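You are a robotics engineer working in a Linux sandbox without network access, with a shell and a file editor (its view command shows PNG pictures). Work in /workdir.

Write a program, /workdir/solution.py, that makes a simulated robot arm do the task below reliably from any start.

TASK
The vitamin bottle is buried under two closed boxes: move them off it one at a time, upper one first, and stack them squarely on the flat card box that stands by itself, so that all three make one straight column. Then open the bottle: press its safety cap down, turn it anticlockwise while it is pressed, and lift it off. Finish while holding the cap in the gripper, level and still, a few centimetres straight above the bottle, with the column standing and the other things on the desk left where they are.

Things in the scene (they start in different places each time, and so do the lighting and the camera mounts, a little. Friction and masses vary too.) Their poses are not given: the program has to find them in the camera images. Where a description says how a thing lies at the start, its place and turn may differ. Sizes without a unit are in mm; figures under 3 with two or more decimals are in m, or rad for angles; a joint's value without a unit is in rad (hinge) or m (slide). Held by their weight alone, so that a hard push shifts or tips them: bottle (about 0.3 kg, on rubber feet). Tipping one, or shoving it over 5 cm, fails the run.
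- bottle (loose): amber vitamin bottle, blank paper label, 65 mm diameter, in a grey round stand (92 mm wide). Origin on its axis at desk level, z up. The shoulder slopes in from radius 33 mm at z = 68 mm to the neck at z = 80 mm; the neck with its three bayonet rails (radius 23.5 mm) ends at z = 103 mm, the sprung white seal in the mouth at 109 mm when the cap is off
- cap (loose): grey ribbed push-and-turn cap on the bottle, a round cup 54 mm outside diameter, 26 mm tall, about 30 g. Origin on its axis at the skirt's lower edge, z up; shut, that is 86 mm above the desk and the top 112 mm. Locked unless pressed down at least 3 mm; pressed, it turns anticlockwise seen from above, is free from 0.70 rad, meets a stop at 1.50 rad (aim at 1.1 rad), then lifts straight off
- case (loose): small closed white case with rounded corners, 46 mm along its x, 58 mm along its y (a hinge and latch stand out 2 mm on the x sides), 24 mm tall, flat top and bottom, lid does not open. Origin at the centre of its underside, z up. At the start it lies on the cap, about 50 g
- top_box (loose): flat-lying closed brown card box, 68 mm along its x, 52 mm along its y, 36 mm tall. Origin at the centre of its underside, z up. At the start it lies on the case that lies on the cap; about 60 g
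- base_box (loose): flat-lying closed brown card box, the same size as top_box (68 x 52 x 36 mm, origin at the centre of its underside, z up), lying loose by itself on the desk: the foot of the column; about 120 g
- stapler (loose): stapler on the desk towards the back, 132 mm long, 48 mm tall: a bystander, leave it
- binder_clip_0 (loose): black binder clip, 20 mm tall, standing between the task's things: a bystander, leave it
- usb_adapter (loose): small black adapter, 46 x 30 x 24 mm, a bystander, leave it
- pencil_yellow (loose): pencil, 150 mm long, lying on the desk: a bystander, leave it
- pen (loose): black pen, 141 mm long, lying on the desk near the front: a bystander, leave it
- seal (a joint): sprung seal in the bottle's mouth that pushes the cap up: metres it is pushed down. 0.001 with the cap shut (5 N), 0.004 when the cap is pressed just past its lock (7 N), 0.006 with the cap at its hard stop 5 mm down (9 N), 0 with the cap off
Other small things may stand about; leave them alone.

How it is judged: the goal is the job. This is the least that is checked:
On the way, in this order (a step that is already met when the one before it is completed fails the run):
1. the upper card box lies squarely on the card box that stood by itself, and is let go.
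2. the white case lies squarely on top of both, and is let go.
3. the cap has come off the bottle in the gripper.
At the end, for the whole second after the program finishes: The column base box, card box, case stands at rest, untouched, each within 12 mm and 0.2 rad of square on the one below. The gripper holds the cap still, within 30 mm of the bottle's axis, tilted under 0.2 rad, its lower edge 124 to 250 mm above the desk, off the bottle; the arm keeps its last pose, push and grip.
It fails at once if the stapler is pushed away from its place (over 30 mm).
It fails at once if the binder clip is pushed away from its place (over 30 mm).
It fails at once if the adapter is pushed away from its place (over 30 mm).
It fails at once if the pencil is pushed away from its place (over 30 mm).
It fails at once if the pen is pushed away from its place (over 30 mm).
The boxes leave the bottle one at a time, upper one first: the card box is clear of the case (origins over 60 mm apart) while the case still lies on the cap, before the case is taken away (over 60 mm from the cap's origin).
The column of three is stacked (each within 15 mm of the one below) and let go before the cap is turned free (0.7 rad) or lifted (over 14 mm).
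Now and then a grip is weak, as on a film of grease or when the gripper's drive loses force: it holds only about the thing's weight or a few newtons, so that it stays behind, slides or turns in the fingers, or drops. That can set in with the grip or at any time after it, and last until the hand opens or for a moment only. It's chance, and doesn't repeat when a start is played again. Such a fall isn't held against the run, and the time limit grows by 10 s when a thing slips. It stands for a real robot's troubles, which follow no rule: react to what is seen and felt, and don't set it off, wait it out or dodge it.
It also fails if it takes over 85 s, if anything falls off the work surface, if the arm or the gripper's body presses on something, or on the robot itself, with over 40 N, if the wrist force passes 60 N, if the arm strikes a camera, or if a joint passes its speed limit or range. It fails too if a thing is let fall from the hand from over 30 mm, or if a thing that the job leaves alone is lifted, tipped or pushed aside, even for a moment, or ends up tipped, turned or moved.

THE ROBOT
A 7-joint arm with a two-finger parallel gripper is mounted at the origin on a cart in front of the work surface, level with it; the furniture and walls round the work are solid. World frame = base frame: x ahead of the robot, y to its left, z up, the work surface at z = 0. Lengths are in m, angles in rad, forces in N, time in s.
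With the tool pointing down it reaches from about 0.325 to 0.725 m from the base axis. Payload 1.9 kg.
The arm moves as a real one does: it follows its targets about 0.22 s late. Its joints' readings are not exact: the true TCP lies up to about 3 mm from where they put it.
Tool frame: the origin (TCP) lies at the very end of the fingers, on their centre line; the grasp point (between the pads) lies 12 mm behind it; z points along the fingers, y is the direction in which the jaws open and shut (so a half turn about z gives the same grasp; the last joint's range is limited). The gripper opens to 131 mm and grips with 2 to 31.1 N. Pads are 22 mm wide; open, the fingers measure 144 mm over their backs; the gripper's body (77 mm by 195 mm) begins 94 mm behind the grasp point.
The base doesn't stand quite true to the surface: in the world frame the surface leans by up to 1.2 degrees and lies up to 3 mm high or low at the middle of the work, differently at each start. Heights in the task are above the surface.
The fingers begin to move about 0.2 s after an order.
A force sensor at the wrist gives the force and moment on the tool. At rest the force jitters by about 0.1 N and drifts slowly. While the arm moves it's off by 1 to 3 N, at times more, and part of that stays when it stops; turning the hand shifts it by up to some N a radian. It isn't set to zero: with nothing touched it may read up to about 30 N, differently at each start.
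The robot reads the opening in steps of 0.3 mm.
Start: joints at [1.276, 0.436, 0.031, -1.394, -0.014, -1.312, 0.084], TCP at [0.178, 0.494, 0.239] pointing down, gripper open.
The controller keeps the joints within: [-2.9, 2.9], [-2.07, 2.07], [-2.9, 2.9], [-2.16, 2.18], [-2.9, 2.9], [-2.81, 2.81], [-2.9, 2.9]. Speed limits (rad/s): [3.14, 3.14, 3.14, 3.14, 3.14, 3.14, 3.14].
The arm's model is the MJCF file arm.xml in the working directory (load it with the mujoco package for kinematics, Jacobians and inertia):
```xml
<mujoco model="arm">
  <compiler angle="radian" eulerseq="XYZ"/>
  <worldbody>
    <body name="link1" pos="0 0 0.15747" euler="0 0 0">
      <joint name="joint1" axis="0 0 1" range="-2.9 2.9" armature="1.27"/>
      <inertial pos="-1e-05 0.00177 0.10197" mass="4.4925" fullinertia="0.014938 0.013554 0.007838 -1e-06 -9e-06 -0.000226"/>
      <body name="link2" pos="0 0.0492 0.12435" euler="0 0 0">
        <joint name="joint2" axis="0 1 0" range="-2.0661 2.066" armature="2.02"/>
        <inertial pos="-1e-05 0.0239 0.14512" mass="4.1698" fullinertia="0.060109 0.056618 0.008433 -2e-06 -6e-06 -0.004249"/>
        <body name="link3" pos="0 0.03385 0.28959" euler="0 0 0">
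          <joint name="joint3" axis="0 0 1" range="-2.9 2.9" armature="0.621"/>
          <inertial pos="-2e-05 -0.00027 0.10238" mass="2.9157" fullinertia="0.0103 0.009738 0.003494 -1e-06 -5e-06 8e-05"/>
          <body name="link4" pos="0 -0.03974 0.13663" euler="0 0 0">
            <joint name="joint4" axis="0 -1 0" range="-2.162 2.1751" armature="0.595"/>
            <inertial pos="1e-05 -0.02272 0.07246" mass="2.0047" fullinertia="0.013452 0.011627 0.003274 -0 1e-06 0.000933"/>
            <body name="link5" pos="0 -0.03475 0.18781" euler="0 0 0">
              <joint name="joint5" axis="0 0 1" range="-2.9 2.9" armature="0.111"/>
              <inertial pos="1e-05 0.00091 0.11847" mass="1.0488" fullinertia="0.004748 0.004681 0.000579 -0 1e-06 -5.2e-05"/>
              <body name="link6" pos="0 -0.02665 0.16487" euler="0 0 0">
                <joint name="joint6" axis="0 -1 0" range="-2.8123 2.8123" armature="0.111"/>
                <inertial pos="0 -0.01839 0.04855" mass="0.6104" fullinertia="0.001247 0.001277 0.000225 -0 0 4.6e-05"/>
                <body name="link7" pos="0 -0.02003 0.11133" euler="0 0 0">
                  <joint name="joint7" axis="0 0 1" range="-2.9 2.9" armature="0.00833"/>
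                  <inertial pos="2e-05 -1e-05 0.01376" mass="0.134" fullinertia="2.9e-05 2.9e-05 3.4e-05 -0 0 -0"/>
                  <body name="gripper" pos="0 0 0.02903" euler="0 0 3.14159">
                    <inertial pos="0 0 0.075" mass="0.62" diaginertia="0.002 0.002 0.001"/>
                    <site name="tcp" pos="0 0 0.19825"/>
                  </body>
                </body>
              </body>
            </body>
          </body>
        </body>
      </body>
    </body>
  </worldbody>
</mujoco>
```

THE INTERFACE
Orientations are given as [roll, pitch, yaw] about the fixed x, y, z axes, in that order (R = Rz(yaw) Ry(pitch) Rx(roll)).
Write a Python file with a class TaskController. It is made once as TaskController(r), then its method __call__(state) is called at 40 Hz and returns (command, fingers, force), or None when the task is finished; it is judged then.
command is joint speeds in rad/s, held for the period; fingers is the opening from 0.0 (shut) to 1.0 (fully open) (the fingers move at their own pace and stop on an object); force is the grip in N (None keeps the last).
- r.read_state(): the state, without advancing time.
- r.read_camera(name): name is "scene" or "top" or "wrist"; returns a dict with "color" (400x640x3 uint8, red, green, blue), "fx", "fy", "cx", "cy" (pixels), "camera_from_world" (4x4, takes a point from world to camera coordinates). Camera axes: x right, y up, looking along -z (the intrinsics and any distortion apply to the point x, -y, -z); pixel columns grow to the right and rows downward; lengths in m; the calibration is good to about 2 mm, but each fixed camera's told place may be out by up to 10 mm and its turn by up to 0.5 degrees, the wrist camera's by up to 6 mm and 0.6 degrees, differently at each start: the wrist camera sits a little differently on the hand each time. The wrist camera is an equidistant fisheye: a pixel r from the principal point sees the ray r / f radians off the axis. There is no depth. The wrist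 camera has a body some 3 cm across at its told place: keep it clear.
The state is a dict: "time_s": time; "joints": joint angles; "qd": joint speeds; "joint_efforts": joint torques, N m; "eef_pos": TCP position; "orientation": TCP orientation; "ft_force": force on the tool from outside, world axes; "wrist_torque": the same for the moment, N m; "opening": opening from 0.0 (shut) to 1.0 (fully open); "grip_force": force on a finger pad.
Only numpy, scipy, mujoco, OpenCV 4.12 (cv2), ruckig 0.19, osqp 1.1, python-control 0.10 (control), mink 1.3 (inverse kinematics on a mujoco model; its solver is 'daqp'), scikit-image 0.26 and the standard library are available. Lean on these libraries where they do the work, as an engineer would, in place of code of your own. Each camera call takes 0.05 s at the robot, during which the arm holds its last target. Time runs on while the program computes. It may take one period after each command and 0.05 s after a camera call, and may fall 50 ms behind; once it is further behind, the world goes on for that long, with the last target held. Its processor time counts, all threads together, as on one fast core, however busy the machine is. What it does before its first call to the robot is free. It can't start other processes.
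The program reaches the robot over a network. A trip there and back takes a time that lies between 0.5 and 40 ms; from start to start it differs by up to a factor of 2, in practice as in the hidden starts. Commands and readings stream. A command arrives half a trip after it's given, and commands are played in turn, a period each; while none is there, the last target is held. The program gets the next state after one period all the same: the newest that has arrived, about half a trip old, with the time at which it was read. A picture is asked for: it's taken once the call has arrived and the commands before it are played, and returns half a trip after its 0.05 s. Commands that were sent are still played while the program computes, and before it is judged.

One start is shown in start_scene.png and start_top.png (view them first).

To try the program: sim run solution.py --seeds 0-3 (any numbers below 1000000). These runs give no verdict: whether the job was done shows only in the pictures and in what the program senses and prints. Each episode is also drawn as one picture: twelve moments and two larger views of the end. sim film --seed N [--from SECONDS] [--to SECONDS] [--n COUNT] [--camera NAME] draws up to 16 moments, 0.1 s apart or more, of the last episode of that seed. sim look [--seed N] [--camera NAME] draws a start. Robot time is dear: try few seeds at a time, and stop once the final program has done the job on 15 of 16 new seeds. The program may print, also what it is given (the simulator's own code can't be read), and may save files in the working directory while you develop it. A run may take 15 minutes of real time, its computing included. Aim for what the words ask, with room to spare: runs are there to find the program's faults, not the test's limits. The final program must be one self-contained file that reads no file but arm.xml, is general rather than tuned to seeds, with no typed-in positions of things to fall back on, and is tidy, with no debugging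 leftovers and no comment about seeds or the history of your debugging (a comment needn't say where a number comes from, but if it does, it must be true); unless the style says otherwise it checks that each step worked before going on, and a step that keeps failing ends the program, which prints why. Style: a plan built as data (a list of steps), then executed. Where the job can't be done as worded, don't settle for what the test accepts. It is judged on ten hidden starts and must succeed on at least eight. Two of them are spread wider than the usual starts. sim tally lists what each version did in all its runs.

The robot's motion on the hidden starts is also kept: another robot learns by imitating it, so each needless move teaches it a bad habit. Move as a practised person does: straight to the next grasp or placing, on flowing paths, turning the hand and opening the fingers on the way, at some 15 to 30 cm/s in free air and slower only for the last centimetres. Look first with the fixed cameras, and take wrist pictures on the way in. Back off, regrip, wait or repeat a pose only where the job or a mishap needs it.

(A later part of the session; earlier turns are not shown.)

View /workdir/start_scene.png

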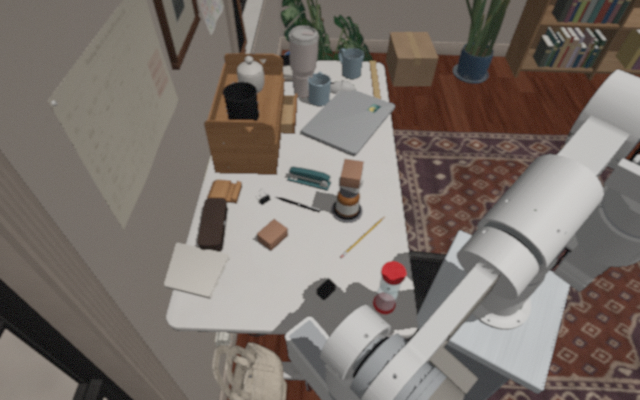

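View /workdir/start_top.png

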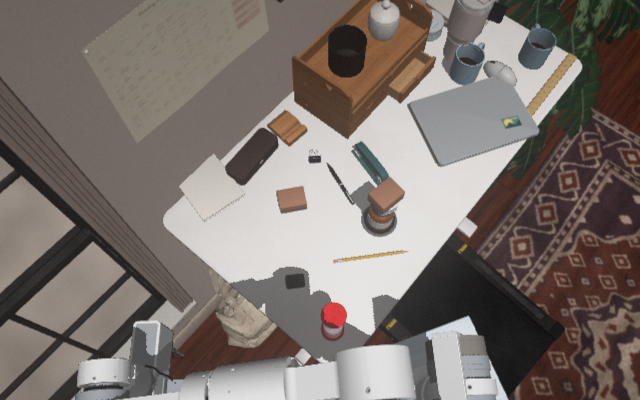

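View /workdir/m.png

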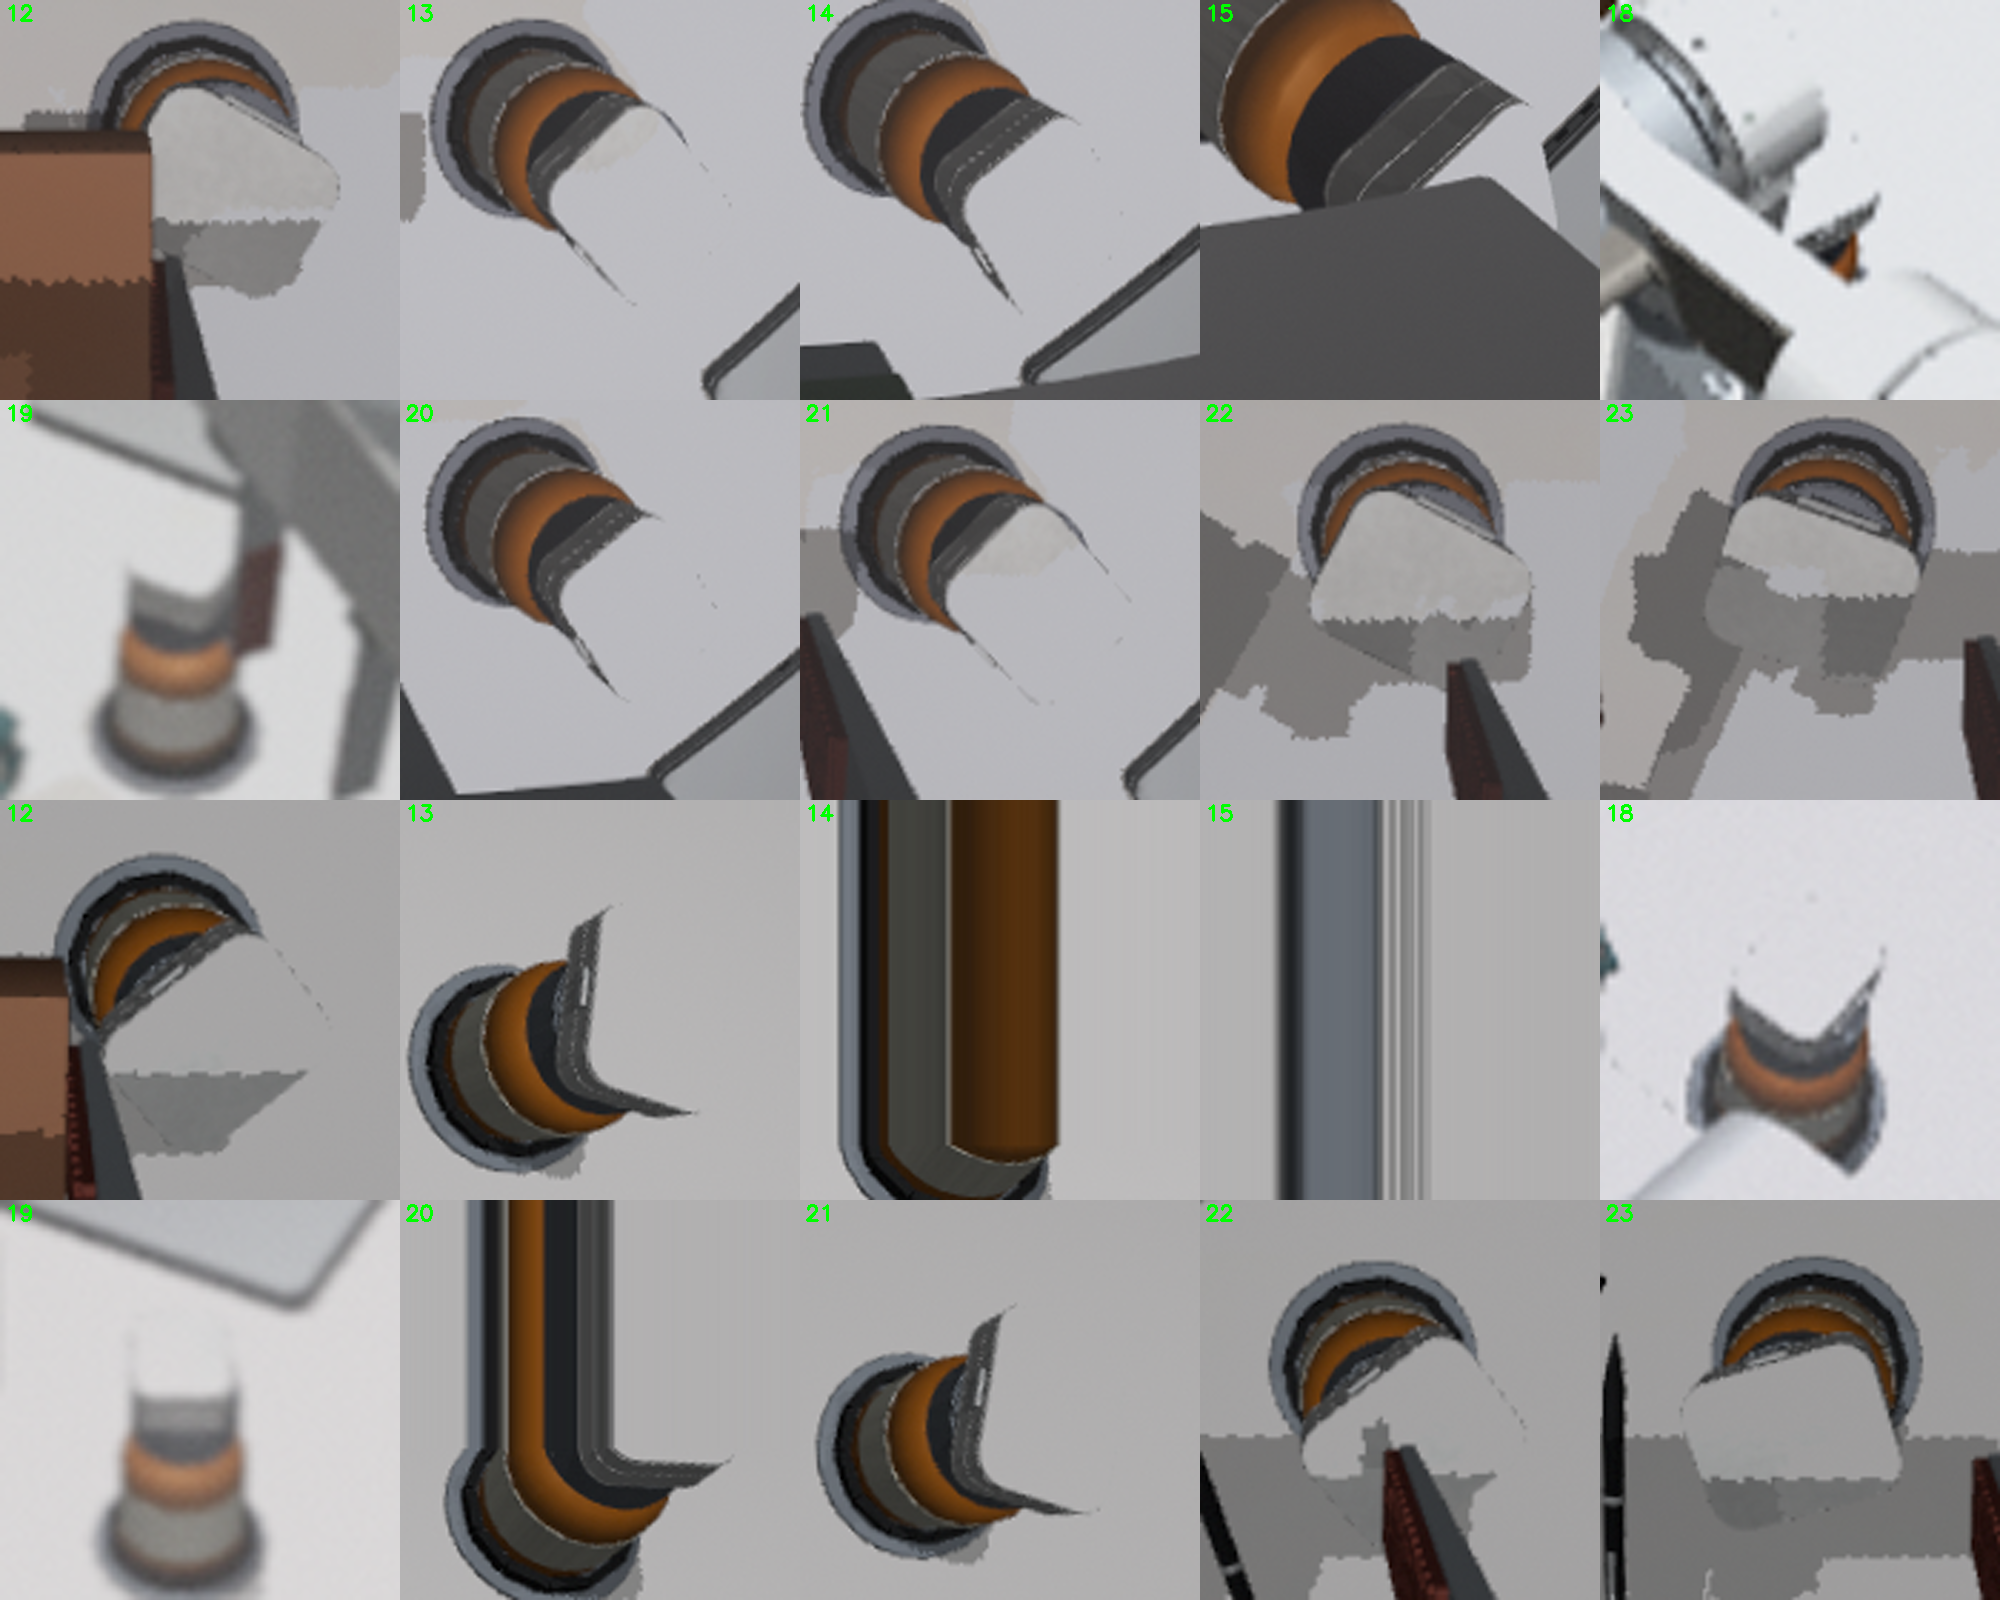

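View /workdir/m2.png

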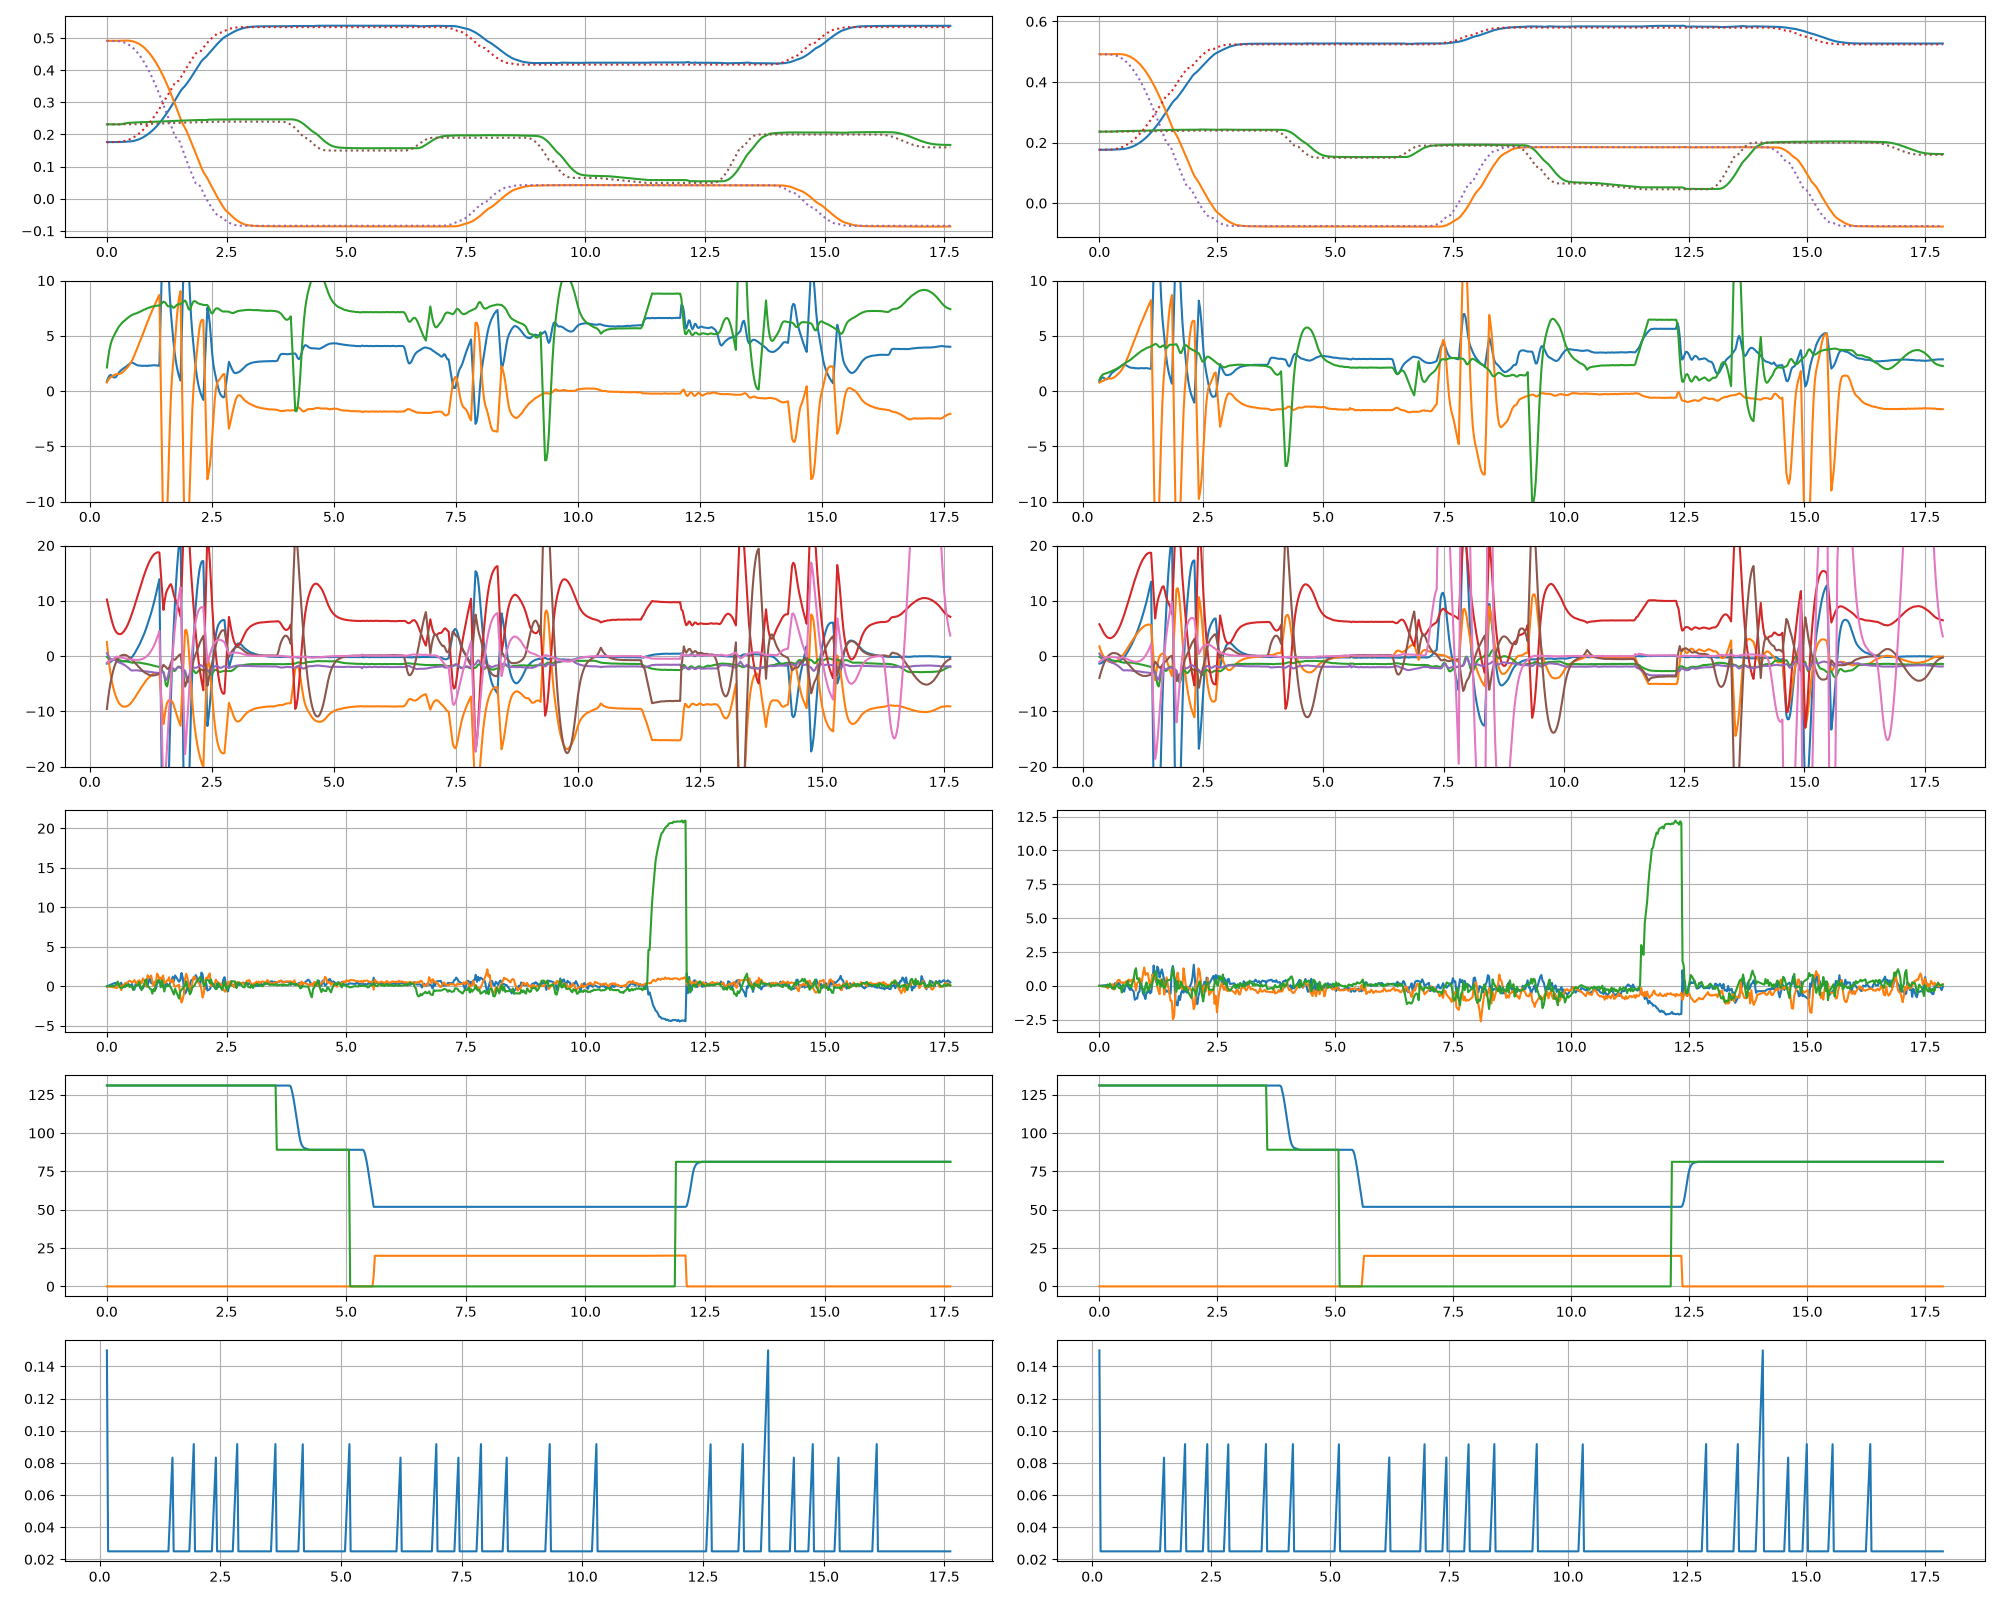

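```bash
cd /workdir; cat > dev/z2.py <<'E'
import pickle,sys,cv2,numpy as np
from scipy.spatial.transform import Rotation as Ro
from scipy.optimize import least_squares
from scipy.signal import lfilter
def proj(c,P):
    p=c['camera_from_world']@np.r_[P,1]; x,y,z=p[0],-p[1],-p[2]
    k=np.arctan2(np.hypot(x,y),z)/np.hypot(x,y) if c['name']=='wrist' else 1/z
    return np.array([c['cx']+c['fx']*x*k,c['cy']+c['fy']*y*k])
rows=[]
for f in ('534','524'):
    log,pics=pickle.load(open(f'data/ex_{f}.pkl','rb'))
    for i in (6,23):
        c=pics[i]; st=c['state']; R=Ro.from_euler('xyz',st['orientation']).as_matrix()
        o=cv2.resize((255*(c['color'][200:310,110:470,::-1]/255.)**.6).astype('u1'),None,fx=5,fy=5,interpolation=cv2.INTER_CUBIC)
        for x in(-.011,.011):
          for y in (-1,1):
            for z in (0,-.024):
              uv=proj(c,st['eef_pos']+R@[x,y*st['opening']*.131/2,z]); cv2.circle(o,tuple(((uv-[110,200]+.5)*5).astype(int)),3,(0,255,0),-1)
        rows.append(o)
    g=lambda k:np.array([l[k] for l in log]); t=g('time_s'); q=g('joints'); qt=g('qt')
    tt=np.arange(0,t[-1],.005)
    def model(p,j):
        u=np.interp(tt-p[0],t,qt[:,j])-qt[0,j]
        for tau in p[1:3]:
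            a=np.exp(-.005/tau); u=lfilter([1-a],[1,-a],u)
        return np.interp(t,tt,u)+qt[0,j]+p[3]
    k=(t>1)&((t<11)|(t>12.6))
    for j in range(7):
        r=least_squares(lambda p:(model(p,j)-q[:,j])[k],[.05,.1,.05,0],bounds=([0,.001,.001,-1],1)); print(j,r.x.round(4),r.fun.std().round(5))
    print(q[:14,[1,3]].T.round(4),t[:14])
cv2.imwrite('m.png',np.vstack(rows[:3]))
E
python dev/z2.py
```

View /workdir/m.png

```text
0 [ 0.0817  0.1201  0.0539 -0.0003] 0.00101
1 [ 0.1123  0.0705  0.0705 -0.0096] 0.00166
2 [ 0.2064  0.0219  0.022  -0.0016] 0.00066
3 [0.0856 0.0865 0.0865 0.006 ] 0.00137
4 [ 0.1265  0.1541  0.001  -0.0019] 0.00033
5 [0.0738 0.0917 0.0917 0.0001] 0.00089
6 [7.930e-02 1.127e-01 6.100e-02 1.000e-04] 0.00091
[[ 0.4448  0.4449  0.4447  0.4446  0.4443  0.4436  0.4421  0.4401  0.4376
   0.4351  0.4328  0.4308  0.4289  0.4272]
 [-1.4    -1.4001 -1.4    -1.3999 -1.4003 -1.4018 -1.404  -1.406  -1.4075
  -1.4087 -1.4098 -1.411  -1.4124 -1.414 ]] [0.    0.15  0.175 0.2   0.225 0.25  0.275 0.3   0.325 0.35  0.375 0.4
 0.425 0.45 ]
0 [ 0.0883  0.1177  0.0509 -0.0003] 0.00131
1 [ 0.1224  0.0667  0.0667 -0.0007] 0.00164
2 [ 0.      0.2078  0.0556 -0.0016] 0.00071
3 [0.095  0.1115 0.0532 0.0058] 0.00128
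4 [ 0.1033  0.1915  0.0013 -0.0019] 0.00037
5 [0.0743 0.0916 0.0916 0.0001] 0.00085
6 [ 0.0725  0.092   0.092  -0.0003] 0.00289
[[ 0.4357  0.4357  0.4357  0.4357  0.4356  0.4353  0.4347  0.434   0.4332
   0.4325  0.4317  0.4311  0.4303  0.4295]
 [-1.3999 -1.3999 -1.3999 -1.3999 -1.4    -1.4004 -1.401  -1.4014 -1.4017
  -1.4021 -1.4026 -1.4033 -1.4041 -1.4053]] [0.    0.15  0.175 0.2   0.225 0.25  0.275 0.3   0.325 0.35  0.375 0.4
 0.425 0.45 ]
```

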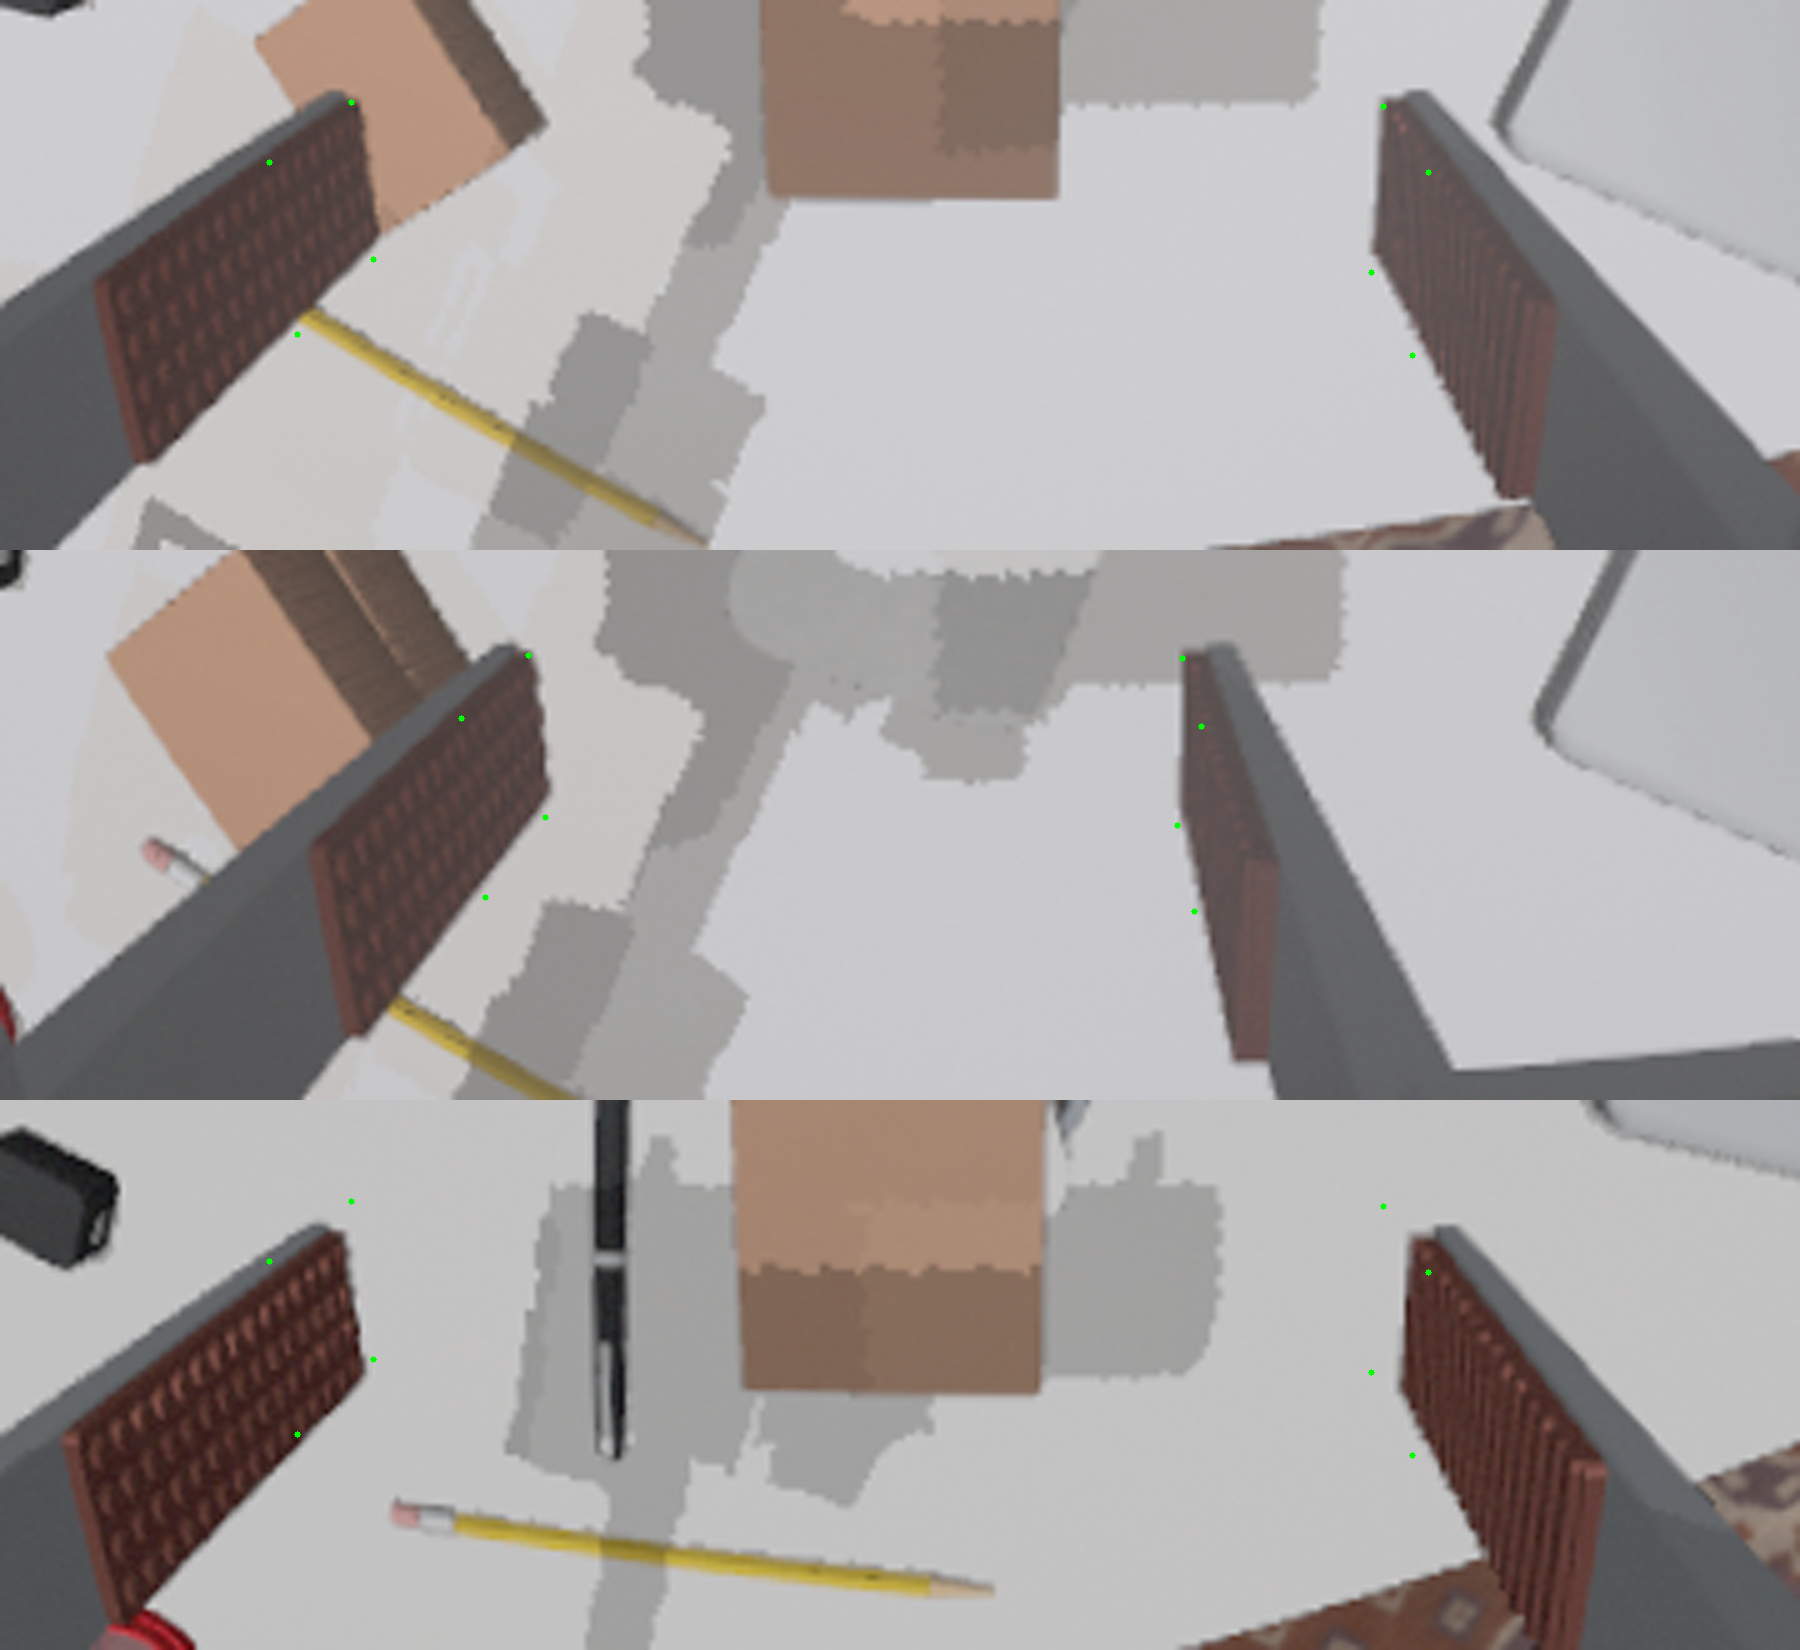

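```bash
cd /workdir; cat > dev/z3.py <<'E'
import pickle,numpy as np
def col(p,u,v):
    c=p['color'][v-1:v+2,u-1:u+2].reshape(-1,3).mean(0); r,g,b=c
    return f"{c.round()} hue {(g-b)/(r-b+1e-3):.2f} sat {(r-b)/r:.2f}"
log,p=pickle.load(open('data/ex_534.pkl','rb'))
for n,i,u,v in [('boxlit',9,270,195),('boxshadow',9,270,260),('boxside',9,270,178),('pad',6,160,250),('padR',6,400,255),('finger',6,120,275),('desk',6,350,230),('amber',15,500,280),('amber',14,447,232),('stand',14,435,184)]:
    print(n,col(p[i],u,v))
import cv2
log,p2=pickle.load(open('data/ex_524.pkl','rb'))
def card(c):
    r,g,b=np.moveaxis(c.astype('f'),-1,0); ch=r-b
    return np.clip((ch/(r+10)-.1)/.15,0,1)*np.clip(2-np.abs((g-b)/np.maximum(ch,1)-.34)/.07,0,1)
def pad(c):
    r,g,b=np.moveaxis(c.astype('f'),-1,0)
    return np.clip((r-g-2*np.abs(g-b))/(r+10)/.25,0,1)
rows=[]
for c in (p[4],p[9],p[22],p2[5],p2[12]):
    im=c['color']; rows.append(np.hstack([im[...,::-1]]+[np.repeat((255*f(im))[...,None],3,2).astype('u1') for f in(card,pad)])[60:350])
cv2.imwrite('m.png',np.vstack(rows))
E
python dev/z3.py
```

View /workdir/m.png

```text
boxlit [134.  94.  72.] hue 0.34 sat 0.46
boxshadow [96. 67. 52.] hue 0.35 sat 0.45
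boxside [62. 46. 39.] hue 0.31 sat 0.37
pad [38. 25. 24.] hue 0.12 sat 0.39
padR [50. 39. 39.] hue 0.00 sat 0.22
finger [42. 43. 45.] hue 0.63 sat -0.06
desk [178. 178. 182.] hue 1.08 sat -0.02
amber [38. 37. 39.] hue 1.56 sat -0.03
amber [46. 46. 48.] hue 0.90 sat -0.05
stand [113. 113. 123.] hue 0.98 sat -0.09
```

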